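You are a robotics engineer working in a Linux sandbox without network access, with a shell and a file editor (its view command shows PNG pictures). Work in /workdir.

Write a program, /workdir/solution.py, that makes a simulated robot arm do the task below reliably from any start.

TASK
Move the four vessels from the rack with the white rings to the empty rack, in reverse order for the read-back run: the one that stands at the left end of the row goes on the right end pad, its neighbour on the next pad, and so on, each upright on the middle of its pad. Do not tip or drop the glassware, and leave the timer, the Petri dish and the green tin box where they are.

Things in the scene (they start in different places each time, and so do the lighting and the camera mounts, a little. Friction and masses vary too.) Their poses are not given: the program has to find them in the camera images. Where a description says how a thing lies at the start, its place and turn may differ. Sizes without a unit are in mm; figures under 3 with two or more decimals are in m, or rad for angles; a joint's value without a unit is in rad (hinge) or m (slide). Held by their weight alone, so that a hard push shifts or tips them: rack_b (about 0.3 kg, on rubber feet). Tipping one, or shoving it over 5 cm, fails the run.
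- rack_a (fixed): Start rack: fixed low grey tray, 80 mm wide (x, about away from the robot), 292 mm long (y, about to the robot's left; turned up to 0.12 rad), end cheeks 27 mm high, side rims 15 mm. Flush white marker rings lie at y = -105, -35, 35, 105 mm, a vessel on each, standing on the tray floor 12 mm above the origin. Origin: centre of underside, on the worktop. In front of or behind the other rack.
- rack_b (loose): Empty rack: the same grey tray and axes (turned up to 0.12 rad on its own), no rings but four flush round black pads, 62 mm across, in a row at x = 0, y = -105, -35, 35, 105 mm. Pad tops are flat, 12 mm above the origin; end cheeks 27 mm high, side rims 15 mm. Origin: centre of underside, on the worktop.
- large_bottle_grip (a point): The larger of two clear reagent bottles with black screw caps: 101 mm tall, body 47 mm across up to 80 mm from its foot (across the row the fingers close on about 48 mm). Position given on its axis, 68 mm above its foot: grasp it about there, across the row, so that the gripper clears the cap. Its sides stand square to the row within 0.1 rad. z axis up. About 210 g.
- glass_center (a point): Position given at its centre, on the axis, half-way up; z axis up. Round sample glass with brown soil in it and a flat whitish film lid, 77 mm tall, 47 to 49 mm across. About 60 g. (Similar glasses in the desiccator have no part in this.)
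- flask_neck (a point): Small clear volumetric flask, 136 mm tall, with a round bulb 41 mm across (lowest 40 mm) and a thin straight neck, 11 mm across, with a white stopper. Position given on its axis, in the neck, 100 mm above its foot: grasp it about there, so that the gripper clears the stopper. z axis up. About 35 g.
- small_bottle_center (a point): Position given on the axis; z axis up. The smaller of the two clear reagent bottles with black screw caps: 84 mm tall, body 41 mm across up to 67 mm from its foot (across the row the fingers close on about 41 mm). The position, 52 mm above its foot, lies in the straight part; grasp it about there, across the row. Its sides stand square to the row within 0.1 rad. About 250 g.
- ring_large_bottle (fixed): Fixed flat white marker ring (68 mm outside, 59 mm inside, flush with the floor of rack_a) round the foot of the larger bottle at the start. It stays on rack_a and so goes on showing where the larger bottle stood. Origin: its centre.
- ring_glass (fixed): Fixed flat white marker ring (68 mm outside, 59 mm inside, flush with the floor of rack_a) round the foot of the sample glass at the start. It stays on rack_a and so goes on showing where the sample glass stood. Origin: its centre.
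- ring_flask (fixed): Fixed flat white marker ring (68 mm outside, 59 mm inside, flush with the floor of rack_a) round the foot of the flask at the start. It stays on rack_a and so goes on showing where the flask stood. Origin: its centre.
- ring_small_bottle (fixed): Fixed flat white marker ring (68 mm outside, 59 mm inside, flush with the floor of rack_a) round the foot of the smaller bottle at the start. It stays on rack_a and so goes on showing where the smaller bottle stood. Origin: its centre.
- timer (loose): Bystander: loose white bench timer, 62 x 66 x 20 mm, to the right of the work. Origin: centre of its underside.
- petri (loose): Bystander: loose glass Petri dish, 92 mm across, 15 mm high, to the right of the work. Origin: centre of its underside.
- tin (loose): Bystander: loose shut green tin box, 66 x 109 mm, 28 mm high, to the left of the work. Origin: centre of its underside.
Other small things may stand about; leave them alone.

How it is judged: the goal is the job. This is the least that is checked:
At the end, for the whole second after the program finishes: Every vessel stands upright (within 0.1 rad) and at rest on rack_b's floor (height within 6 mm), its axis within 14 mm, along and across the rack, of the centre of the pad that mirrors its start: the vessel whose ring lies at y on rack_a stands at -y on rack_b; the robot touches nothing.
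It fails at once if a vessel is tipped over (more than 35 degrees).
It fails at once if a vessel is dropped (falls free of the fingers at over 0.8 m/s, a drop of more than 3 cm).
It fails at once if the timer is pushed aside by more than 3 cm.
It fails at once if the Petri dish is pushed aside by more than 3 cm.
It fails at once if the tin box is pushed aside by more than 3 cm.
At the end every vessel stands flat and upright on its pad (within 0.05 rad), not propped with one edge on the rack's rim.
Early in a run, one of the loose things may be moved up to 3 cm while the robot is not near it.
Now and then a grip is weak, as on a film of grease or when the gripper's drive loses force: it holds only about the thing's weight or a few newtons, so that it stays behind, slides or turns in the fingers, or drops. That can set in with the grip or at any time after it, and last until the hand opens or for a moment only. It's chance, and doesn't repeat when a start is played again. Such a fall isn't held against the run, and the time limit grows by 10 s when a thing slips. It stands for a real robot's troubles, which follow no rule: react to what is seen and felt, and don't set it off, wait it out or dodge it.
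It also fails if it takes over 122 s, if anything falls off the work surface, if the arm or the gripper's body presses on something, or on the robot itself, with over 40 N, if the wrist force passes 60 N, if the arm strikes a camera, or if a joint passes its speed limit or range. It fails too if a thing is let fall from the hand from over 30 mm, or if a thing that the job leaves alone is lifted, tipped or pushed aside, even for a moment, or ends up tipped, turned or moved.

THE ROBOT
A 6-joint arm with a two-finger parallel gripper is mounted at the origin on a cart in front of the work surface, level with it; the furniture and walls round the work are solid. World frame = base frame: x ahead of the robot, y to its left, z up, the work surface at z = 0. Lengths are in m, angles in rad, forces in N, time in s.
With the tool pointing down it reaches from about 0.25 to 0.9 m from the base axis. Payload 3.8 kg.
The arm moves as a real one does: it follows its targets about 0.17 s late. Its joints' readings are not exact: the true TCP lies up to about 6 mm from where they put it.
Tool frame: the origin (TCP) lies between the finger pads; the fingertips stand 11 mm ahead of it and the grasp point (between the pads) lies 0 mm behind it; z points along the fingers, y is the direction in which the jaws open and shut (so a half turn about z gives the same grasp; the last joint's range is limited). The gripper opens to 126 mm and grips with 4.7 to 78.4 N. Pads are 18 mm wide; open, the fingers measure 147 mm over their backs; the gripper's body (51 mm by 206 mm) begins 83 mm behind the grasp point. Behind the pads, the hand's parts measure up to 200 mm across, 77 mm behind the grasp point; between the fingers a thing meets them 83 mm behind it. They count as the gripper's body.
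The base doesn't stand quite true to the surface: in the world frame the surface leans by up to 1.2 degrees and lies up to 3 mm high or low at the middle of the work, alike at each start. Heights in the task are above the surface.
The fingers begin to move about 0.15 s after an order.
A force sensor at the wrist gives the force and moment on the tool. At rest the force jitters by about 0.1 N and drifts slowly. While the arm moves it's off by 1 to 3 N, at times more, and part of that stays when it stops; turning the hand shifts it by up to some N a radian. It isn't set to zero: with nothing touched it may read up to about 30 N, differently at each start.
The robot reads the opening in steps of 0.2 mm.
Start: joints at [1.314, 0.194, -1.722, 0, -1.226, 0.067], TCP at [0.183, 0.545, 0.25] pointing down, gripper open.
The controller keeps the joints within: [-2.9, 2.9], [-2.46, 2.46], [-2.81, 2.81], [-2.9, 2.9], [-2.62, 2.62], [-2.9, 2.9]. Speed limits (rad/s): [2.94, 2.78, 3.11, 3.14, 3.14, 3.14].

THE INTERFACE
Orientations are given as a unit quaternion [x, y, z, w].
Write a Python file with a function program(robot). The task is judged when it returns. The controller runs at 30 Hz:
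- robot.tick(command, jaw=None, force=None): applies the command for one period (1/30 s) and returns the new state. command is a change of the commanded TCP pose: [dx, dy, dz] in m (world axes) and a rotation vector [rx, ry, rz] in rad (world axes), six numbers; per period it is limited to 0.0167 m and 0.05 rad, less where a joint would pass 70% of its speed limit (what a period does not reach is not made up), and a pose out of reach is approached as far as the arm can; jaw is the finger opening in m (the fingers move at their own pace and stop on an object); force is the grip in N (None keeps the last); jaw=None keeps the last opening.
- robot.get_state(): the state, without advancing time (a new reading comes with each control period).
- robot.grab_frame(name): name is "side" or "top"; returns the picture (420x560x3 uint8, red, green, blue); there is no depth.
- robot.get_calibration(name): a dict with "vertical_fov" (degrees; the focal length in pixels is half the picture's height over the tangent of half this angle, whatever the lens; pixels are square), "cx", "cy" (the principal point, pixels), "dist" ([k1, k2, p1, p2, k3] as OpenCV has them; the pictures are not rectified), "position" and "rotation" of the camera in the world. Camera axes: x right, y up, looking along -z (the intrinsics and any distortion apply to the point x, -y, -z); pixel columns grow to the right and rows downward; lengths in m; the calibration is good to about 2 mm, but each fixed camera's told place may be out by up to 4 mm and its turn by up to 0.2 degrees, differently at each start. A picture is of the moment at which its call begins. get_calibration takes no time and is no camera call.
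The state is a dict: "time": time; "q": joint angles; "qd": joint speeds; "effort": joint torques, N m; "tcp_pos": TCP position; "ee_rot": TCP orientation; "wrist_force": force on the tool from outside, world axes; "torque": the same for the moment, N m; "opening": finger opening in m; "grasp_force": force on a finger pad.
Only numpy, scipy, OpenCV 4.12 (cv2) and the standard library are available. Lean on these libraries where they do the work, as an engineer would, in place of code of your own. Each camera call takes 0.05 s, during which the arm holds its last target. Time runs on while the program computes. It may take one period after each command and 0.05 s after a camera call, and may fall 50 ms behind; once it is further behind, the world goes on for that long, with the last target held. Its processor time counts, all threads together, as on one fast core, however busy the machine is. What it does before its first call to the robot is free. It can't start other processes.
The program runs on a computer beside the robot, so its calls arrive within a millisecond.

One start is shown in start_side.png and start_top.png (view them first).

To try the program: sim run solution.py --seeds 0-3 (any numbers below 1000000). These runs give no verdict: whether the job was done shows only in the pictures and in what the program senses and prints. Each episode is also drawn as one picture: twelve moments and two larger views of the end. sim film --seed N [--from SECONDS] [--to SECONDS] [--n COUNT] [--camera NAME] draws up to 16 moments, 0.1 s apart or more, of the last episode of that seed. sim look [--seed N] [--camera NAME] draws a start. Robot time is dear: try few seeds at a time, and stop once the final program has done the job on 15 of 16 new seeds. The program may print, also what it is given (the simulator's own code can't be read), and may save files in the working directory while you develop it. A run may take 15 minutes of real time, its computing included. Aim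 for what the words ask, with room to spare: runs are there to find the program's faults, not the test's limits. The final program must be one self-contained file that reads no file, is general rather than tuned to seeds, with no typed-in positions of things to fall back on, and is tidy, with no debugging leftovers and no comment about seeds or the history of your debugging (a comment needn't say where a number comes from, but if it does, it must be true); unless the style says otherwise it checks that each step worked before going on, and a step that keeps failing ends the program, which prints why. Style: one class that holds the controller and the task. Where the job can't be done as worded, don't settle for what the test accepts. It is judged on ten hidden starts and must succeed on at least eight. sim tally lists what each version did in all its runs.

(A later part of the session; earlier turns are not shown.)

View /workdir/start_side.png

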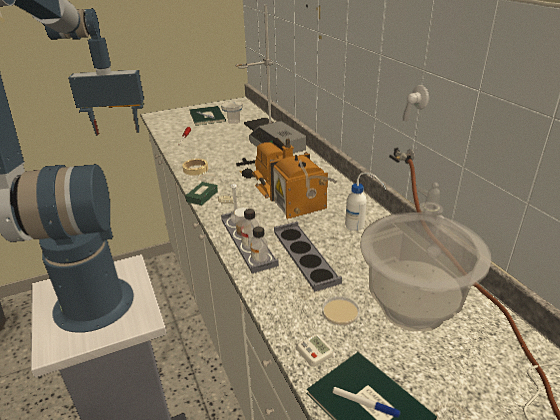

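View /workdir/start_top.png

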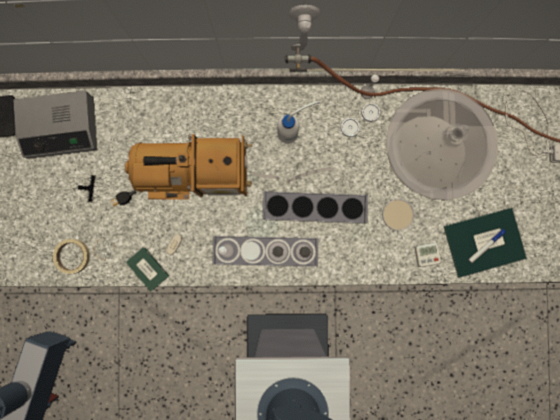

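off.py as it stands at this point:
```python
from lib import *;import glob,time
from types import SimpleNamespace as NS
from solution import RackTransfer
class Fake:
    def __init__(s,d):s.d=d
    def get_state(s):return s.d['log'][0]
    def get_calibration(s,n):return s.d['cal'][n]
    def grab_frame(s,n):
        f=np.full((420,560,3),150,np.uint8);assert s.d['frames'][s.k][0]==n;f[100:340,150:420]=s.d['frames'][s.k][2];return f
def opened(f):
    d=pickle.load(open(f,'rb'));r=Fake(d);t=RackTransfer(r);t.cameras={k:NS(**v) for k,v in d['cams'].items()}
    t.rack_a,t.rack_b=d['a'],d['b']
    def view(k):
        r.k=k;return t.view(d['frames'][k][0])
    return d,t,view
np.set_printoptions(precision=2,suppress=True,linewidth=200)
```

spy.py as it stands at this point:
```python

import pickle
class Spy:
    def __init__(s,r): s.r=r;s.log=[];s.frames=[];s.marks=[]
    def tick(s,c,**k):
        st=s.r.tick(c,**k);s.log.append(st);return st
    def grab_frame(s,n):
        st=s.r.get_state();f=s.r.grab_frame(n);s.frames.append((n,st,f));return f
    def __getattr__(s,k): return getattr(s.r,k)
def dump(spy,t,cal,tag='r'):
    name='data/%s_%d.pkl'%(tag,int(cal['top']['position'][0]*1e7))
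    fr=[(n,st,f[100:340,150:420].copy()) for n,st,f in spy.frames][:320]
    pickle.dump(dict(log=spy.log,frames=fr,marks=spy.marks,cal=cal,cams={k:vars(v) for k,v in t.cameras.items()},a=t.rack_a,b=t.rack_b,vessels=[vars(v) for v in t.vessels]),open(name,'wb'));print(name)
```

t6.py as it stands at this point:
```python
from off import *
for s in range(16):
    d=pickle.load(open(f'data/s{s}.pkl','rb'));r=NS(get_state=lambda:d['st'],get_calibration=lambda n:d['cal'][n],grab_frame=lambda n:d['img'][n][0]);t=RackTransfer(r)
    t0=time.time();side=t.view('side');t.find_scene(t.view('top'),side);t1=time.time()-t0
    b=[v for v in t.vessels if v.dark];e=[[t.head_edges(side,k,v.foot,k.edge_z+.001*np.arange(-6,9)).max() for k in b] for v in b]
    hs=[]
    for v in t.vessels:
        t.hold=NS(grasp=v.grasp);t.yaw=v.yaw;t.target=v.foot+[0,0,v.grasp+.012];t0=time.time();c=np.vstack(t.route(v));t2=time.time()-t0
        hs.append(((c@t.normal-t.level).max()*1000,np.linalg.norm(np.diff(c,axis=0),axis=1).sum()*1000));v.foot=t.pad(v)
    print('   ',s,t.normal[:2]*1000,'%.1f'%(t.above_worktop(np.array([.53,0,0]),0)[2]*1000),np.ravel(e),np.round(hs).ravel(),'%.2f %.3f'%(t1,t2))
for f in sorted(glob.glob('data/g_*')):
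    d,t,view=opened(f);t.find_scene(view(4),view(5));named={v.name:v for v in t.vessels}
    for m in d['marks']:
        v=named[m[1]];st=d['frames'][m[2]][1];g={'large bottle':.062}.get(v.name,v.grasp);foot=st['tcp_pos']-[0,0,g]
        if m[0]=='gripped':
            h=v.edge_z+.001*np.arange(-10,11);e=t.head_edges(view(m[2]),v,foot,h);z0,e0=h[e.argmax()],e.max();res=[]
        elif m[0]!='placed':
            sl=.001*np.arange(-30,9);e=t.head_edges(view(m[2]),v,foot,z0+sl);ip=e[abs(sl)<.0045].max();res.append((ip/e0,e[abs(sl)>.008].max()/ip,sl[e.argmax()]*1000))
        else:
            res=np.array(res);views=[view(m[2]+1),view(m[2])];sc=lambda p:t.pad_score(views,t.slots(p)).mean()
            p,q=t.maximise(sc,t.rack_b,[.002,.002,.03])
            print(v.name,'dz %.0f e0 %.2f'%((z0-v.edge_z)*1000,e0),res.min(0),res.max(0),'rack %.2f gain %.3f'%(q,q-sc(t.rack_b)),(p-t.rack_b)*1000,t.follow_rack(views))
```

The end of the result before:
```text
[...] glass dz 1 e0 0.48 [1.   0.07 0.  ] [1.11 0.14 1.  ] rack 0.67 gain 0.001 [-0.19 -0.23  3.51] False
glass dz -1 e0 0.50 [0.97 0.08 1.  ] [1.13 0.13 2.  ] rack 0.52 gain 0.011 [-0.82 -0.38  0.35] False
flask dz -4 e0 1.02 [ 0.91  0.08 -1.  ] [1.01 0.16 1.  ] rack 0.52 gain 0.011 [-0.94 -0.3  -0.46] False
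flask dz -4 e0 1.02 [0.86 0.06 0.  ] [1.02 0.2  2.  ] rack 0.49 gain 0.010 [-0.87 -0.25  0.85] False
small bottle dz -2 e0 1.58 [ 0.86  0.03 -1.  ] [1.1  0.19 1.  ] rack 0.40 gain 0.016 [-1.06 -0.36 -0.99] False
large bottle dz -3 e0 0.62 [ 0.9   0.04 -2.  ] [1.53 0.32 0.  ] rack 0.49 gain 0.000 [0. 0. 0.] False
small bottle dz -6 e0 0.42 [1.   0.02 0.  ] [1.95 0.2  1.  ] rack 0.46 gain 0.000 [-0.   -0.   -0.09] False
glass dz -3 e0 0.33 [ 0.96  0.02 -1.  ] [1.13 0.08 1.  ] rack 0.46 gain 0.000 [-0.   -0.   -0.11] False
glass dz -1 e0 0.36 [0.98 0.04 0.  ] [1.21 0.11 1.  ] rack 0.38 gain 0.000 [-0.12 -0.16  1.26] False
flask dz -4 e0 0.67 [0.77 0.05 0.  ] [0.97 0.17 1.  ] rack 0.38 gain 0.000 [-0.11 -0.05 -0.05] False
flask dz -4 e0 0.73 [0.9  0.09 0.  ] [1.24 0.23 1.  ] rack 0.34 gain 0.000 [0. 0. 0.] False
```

```bash
cd /workdir; cat > h4.py <<'E'
def program(robot):
    spy=Spy(robot);t=RackTransfer(spy)
    cal={n:robot.get_calibration(n) for n in('side','top')}
    low=t.lower
    def lower(spot):
        k=len(spy.log);low(spot);F=np.array([s['wrist_force'][2] for s in spy.log[k:]])
        t.say('  touch %.1f mm, peak %.1f N, on %s'%((t.state['tcp_pos'][2]-t.hold.grasp-spot[2])*1000,F.max()-F[0],'tray' if spot@t.normal-t.level>.006 else 'bench'))
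    t.lower=lower
    sv=t.survey
    def survey():
        hand=[(v,v.foot.copy()) for v in t.vessels if v.seen_in is None];sv()
        for v,f in hand:t.say('  %s found at %s'%(v.name,((v.foot-f)[:2]*1000).round(1)))
    t.survey=survey
    if 'inject' in globals(): inject(t,spy)
    try: t.run()
    except RuntimeError as e: t.say('STOPPED %s'%e)
    finally: dump(spy,t,cal)
E
sed -i "s/vessels=\[vars(v) for v in t.vessels\]/vessels=[{k:x for k,x in vars(v).items() if k!='seen_in'} for v in t.vessels]/" spy.py
cat solution.py spy.py h4.py > dev.py; time sim run dev.py --seeds 0,8,11,13
```

```text
seed 0: ran (64.24 s, 0.16 s of it while the program computed)
  peaks (forces smoothed over 0.04 s; joint_speed as a share of its limit): {'wrist_N': 20.08, 'joint_speed': 0.39}
  printed:
    [  3.1 s] from right to left: flask, glass, small bottle, large bottle
    [  5.0 s] the rack with the pads has moved 17 mm
    [ 13.6 s]   touch 0.9 mm, peak 8.8 N, on tray
    [ 16.7 s]   flask found at [-3.5 -0.5]
    [ 26.2 s]   touch 0.8 mm, peak 12.5 N, on tray
    [ 29.4 s]   glass found at [1.5 1. ]
    [ 41.8 s]   touch 0.7 mm, peak 14.7 N, on tray
    [ 45.0 s]   small bottle found at [2.  2.5]
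    [ 59.6 s]   touch 0.7 mm, peak 13.1 N, on tray
    [ 62.8 s]   large bottle found at [0.  2.5]
    [ 62.8 s] done; distances from the pads' centres: flask 3.5 mm, glass 1.8 mm, small bottle 3.2 mm, large bottle 2.5 mm
    data/r_4665952.pkl
seed 8: stopped at 60.24 s: the arm or the gripper's body pressed on something with over 40 N (gripper body/arm wrist3 on desiccator_c2) (60.24 s)
  peaks (forces smoothed over 0.04 s; joint_speed as a share of its limit): {'wrist_N': 41.67, 'joint_speed': 0.39}
  printed:
    [  3.1 s] from right to left: large bottle, glass, flask, small bottle
    [  4.8 s] the rack with the pads has moved 16 mm
    [ 13.6 s]   touch 1.7 mm, peak 14.4 N, on tray
    [ 16.6 s]   large bottle found at [-0.5 -0.5]
    [ 25.3 s]   touch 2.1 mm, peak 16.1 N, on tray
    [ 28.3 s]   glass found at [1.  0.5]
    [ 38.2 s]   touch 3.0 mm, peak 12.7 N, on tray
    [ 41.0 s]   flask found at [1.  0.5]
    [ 53.4 s] bump while carrying the small bottle
    [ 55.0 s]   touch 7.1 mm, peak 15.1 N, on tray
    [ 58.0 s]   small bottle found at [-7. -5.]
    data/r_4435657.pkl
seed 11: ran (58.37 s, 0.12 s of it while the program computed)
  peaks (forces smoothed over 0.04 s; joint_speed as a share of its limit): {'wrist_N': 19.0, 'joint_speed': 0.4}
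  printed:
    [  3.1 s] from right to left: small bottle, large bottle, flask, glass
    [  4.9 s] the rack with the pads has moved 27 mm
    [ 15.8 s]   touch 2.2 mm, peak 13.6 N, on tray
    [ 18.9 s]   small bottle found at [-1.5 -1.5]
    [ 27.4 s]   touch 1.5 mm, peak 14.3 N, on tray
    [ 30.5 s]   large bottle found at [-0.5  1. ]
    [ 39.1 s]   touch 1.0 mm, peak 9.9 N, on tray
    [ 42.1 s]   flask found at [1.5 0.5]
    [ 53.8 s]   touch 1.7 mm, peak 14.7 N, on tray
    [ 56.9 s]   glass found at [0.5 1. ]
    [ 56.9 s] done; distances from the pads' centres: small bottle 2.1 mm, large bottle 1.1 mm, flask 1.6 mm, glass 1.1 mm
    data/r_4463470.pkl
seed 13: ran (62.16 s, 0.24 s of it while the program computed)
  peaks (forces smoothed over 0.04 s; joint_speed as a share of its limit): {'wrist_N': 18.89, 'joint_speed': 0.41}
  printed:
    [  3.2 s] from right to left: large bottle, glass, flask, small bottle
    [  5.0 s] the rack with the pads has moved 28 mm
    [ 18.2 s]   touch 3.9 mm, peak 5.3 N, on tray
    [ 20.9 s]   large bottle found at [ 1.5 -2.5]
    [ 32.5 s]   touch 3.2 mm, peak 19.8 N, on tray
    [ 35.2 s]   glass found at [ 2.  -2.5]
    [ 44.8 s]   touch 2.4 mm, peak 16.9 N, on tray
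    [ 47.4 s]   flask found at [ 2.  -2.5]
    [ 58.0 s]   touch 2.3 mm, peak 19.2 N, on tray
    [ 60.6 s]   small bottle found at [2. 1.]
    [ 60.6 s] done; distances from the pads' centres: large bottle 2.9 mm, glass 3.2 mm, flask 3.2 mm, small bottle 2.2 mm
    data/r_4692012.pkl
seed 0 drawn, picture: /workdir/pics/film_38_0.png
seed 8 drawn, picture: /workdir/pics/film_38_8.png
seed 11 drawn, picture: /workdir/pics/film_38_11.png
seed 13 drawn, picture: /workdir/pics/film_38_13.png
4 run

real	4m38.988s
user	0m0.044s
sys	0m0.019s
```

```bash
cd /workdir; sim film --seed 8 --from 52.5 --to 60.2 --n 8 --camera side; cat > t7.py <<'E'
from off import *
d,t,view=opened('data/r_4435657.pkl');print(d['b'].round(4).tolist())
for s in d['log']:
    if 52.9<s['time']<53.8 or s['time']>59.9:print('%.2f'%s['time'],(s['tcp_pos']*1000).round(1),s['wrist_force']-d['log'][-40]['wrist_force'],s['torque']-d['log'][-40]['torque'])
rows=[]
for s in (8,3):
  c,i,_=load(s);r=[]
  for z in (.13,.15,.17,.19):
    a=ortho(c['top'],i['top'],z,.5,.95,-.6,-.15);b=ortho(c['side'],i['side'],z,.5,.95,-.6,-.15);r.append((a+b)/2 if s==8 else b)
  rows.append(np.hstack(r))
rows.append(np.hstack([ortho(c['top'],i['top'],z,.5,.95,-.6,-.15) for z in (.13,.15,.17,.19)]))
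save('o.png',np.vstack(rows))
E
python3 t7.py
```

View /workdir/o.png

View /workdir/pics/film_38_8.png

```text
picture: /workdir/pics/part_2_8.png
[0.5793, -0.118, -0.0269]
52.98 [ 534.6 -224.8   75.9] [ 1.37  0.09 -3.45] [0.02 0.07 0.  ]
53.02 [ 537.1 -224.6   75.7] [ 1.6   1.07 -2.99] [0.02 0.02 0.01]
53.05 [ 539.4 -224.3   75.6] [ 1.05  0.18 -2.58] [0.01 0.09 0.01]
53.13 [ 545.3 -223.5   75.4] [ 0.81 -0.07 -3.74] [0.04 0.08 0.01]
53.17 [ 547.8 -223.3   75.4] [ 1.15 -0.38 -3.7 ] [ 0.01  0.04 -0.  ]
53.20 [ 550.1 -223.2   75.3] [ 0.4  -0.08 -4.32] [0.03 0.09 0.01]
53.28 [ 556.1 -222.9   75.2] [ 0.6   0.52 -3.78] [ 0.04  0.07 -0.01]
53.32 [ 558.5 -222.9   75.2] [-0.45  2.92 -3.58] [0.22 0.12 0.2 ]
53.35 [ 560.3 -222.7   75.1] [-3.76  7.42 -2.75] [0.59 0.44 0.5 ]
53.38 [ 561.8 -222.3   74.8] [-7.13 10.51 -2.21] [0.92 0.65 0.82]
53.42 [ 563.4 -221.7   74.5] [-5.91 12.41 -2.96] [1.12 0.67 0.95]
53.45 [ 564.3 -221.4   74.2] [ 3.44 11.35 -4.13] [ 1.03 -0.22  0.94]
53.48 [ 563.7 -221.4   74.1] [ 3.98 -1.06 -2.89] [-0.16 -0.32  0.  ]
53.52 [ 561.7 -220.7   73.6] [-0.11  1.14 -3.13] [0.06 0.13 0.  ]
53.55 [ 559.4 -220.1   73.2] [ 0.92  0.67 -2.98] [ 0.07  0.02 -0.  ]
53.58 [ 556.9 -219.6   72.8] [ 0.24  0.98 -3.3 ] [ 0.04  0.06 -0.  ]
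53.62 [ 554.3 -219.3   72.5] [-0.39  1.56 -3.72] [ 0.07  0.12 -0.01]
53.65 [ 552.2 -219.2   72.5] [-0.51  0.97 -4.08] [ 0.05  0.16 -0.02]
53.68 [ 550.8 -219.3   72.7] [ 0.21  0.79 -3.74] [0.03 0.16 0.01]
53.72 [ 550.  -219.7   73.2] [ 0.08  0.74 -3.47] [0.04 0.14 0.02]
53.75 [ 549.8 -220.2   73.7] [ 0.79 -0.06 -3.58] [ 0.02  0.13 -0.03]
53.78 [ 549.9 -220.8   74.2] [ 0.88 -0.2  -3.71] [ 0.01  0.09 -0.02]
59.92 [ 558.1 -228.7  148.7] [0.22 0.28 0.16] [0.03 0.08 0.  ]
59.95 [ 557.9 -228.6  144. ] [ 0.76 -0.56 -0.49] [ 0.04  0.09 -0.  ]
59.98 [ 557.8 -228.6  139.3] [0.75 0.72 0.54] [ 0.03  0.07 -0.01]
60.02 [ 557.8 -228.6  134.6] [ 1.33 -0.02 -0.02] [0.03 0.08 0.01]
60.05 [ 557.8 -228.6  129.9] [ 1.86  0.07 -0.31] [ 0.02  0.07 -0.01]
60.08 [ 557.8 -228.6  125.2] [ 2.16  0.16 -0.41] [ 0.04  0.08 -0.01]
60.12 [ 557.9 -228.6  120.5] [ 2.22  0.61 -0.23] [ 0.03  0.07 -0.  ]
60.15 [ 557.9 -228.6  115.9] [ 2.26  0.48 -0.19] [ 0.02  0.07 -0.  ]
60.18 [ 557.9 -228.6  111.3] [ 1.51  0.42 -1.26] [ 0.04  0.08 -0.01]
60.22 [ 557.8 -228.6  106.7] [-0.27  1.53  3.99] [ 0.08 -0.25  0.12]
```

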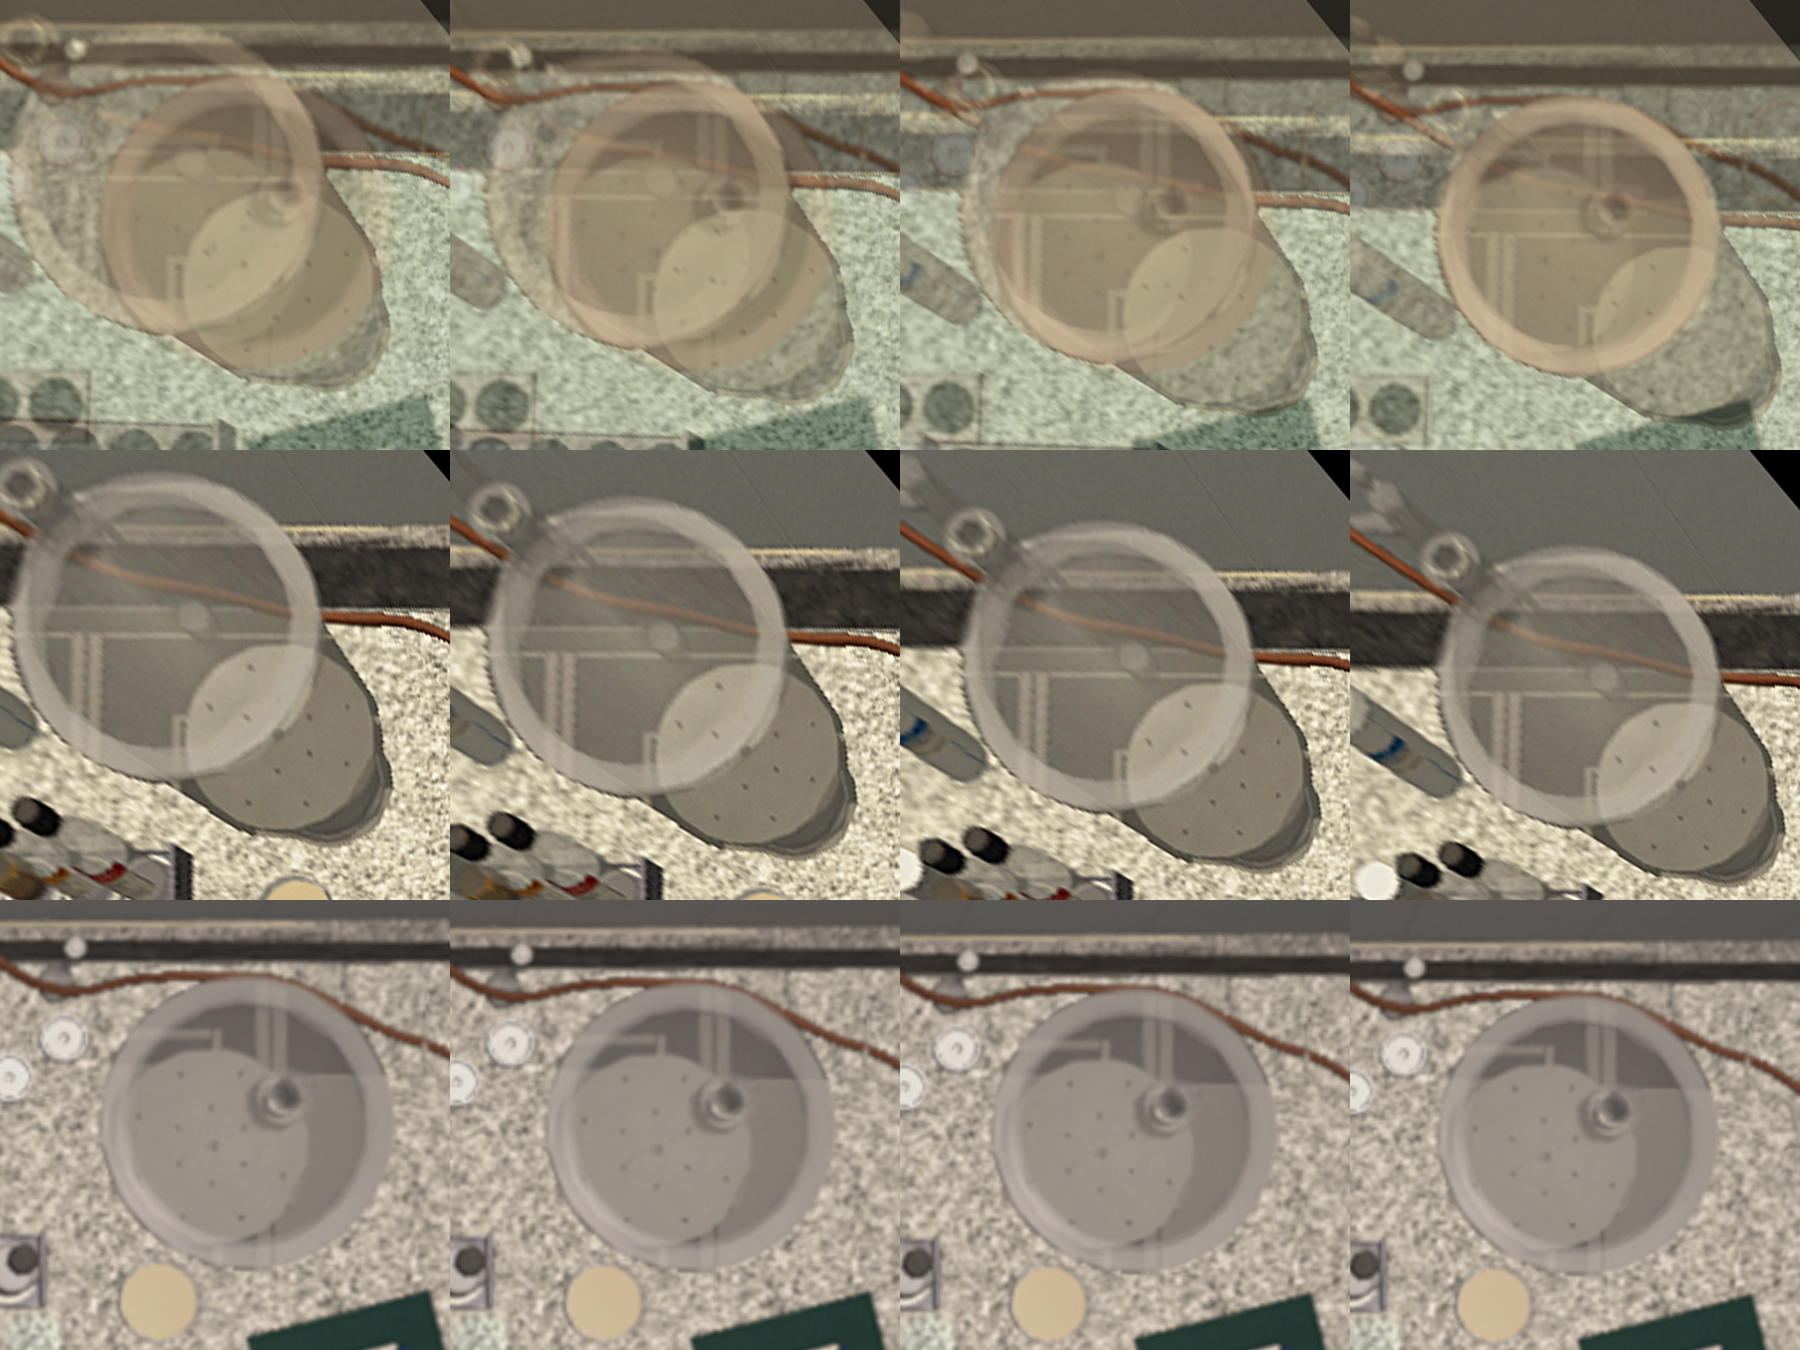

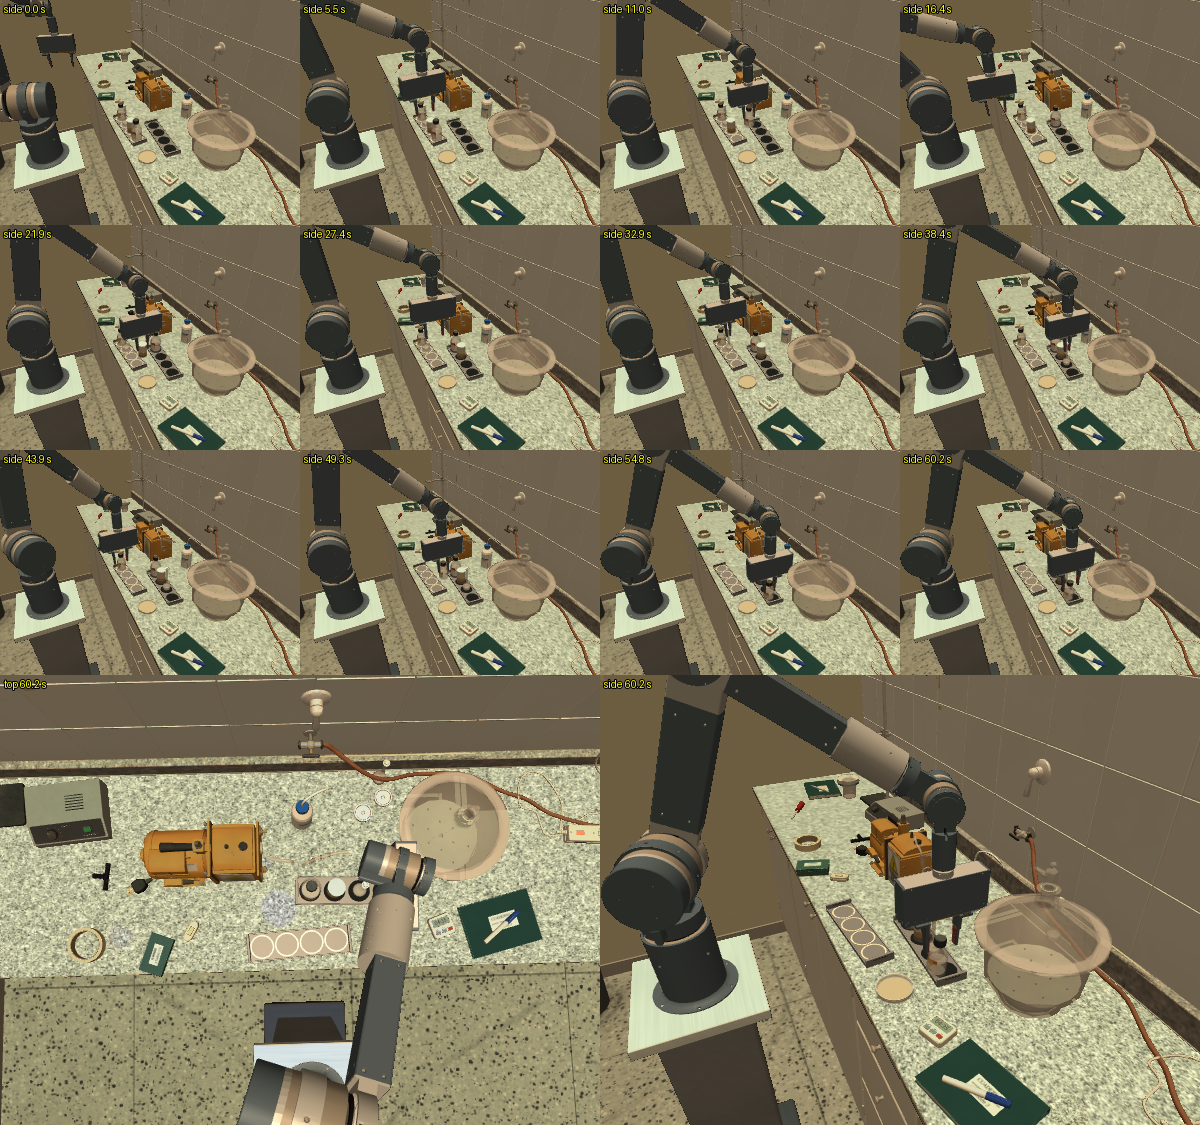

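```bash
cd /workdir; cat > t8.py <<'E'
from off import *
import io,contextlib
def scene(s):
    d=pickle.load(open(f'data/s{s}.pkl','rb'));r=NS(get_state=lambda:d['st'],get_calibration=lambda n:d['cal'][n],grab_frame=lambda n:d['img'][n][0]);t=RackTransfer(r)
    top,side=t.view('top'),t.view('side')
    with contextlib.redirect_stdout(io.StringIO()):t.find_scene(top,side)
    return t,top,side
def bare(t,v):
    g=v.grey;sp=np.abs(g-cv2.medianBlur(g,5));sp=cv2.blur(cv2.medianBlur(sp,5),(3,3))
    tint=cv2.medianBlur(v.colour,5)
    mid=(t.slots(t.rack_a).mean(0)+t.slots(t.rack_b).mean(0))/2
    ref=t.above_worktop(t.grid(mid,.2,.01),0);off=np.min([t.box_distance(t.in_rack_frame(r,ref),t.RACK_HALF) for r in (t.rack_a,t.rack_b)],0)
    ref=ref[(off>.015)&(off<.06)][None]
    m=NS(name=v.name,grey=sp,colour=tint)
    s0=np.median(t.sample(m,ref));c0=np.median(t.sample(m,ref,True)[0],0)
    return sp/s0,np.linalg.norm(tint-c0,axis=-1)
if __name__=='__main__':
  rows=[]
  for s in (0,6,8,10,13):
    t,top,side=scene(s);P=t.grid(np.array([.62,-.05,.17]),.4,.0025)[::-1,::-1].copy();r=[]
    for v in(top,side):
        a,b=bare(t,v);f=lambda x:np.repeat(t.sample(NS(name=v.name,grey=x.astype(np.float32)),P)[...,None],3,2)
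        r+=[np.exp(t.sample(v,P,True)),f(a)*200,255-f(b)*400]
    rows.append(np.hstack(r))
  save('o.png',np.vstack(rows))
E
python3 t8.py
```

View /workdir/o.png

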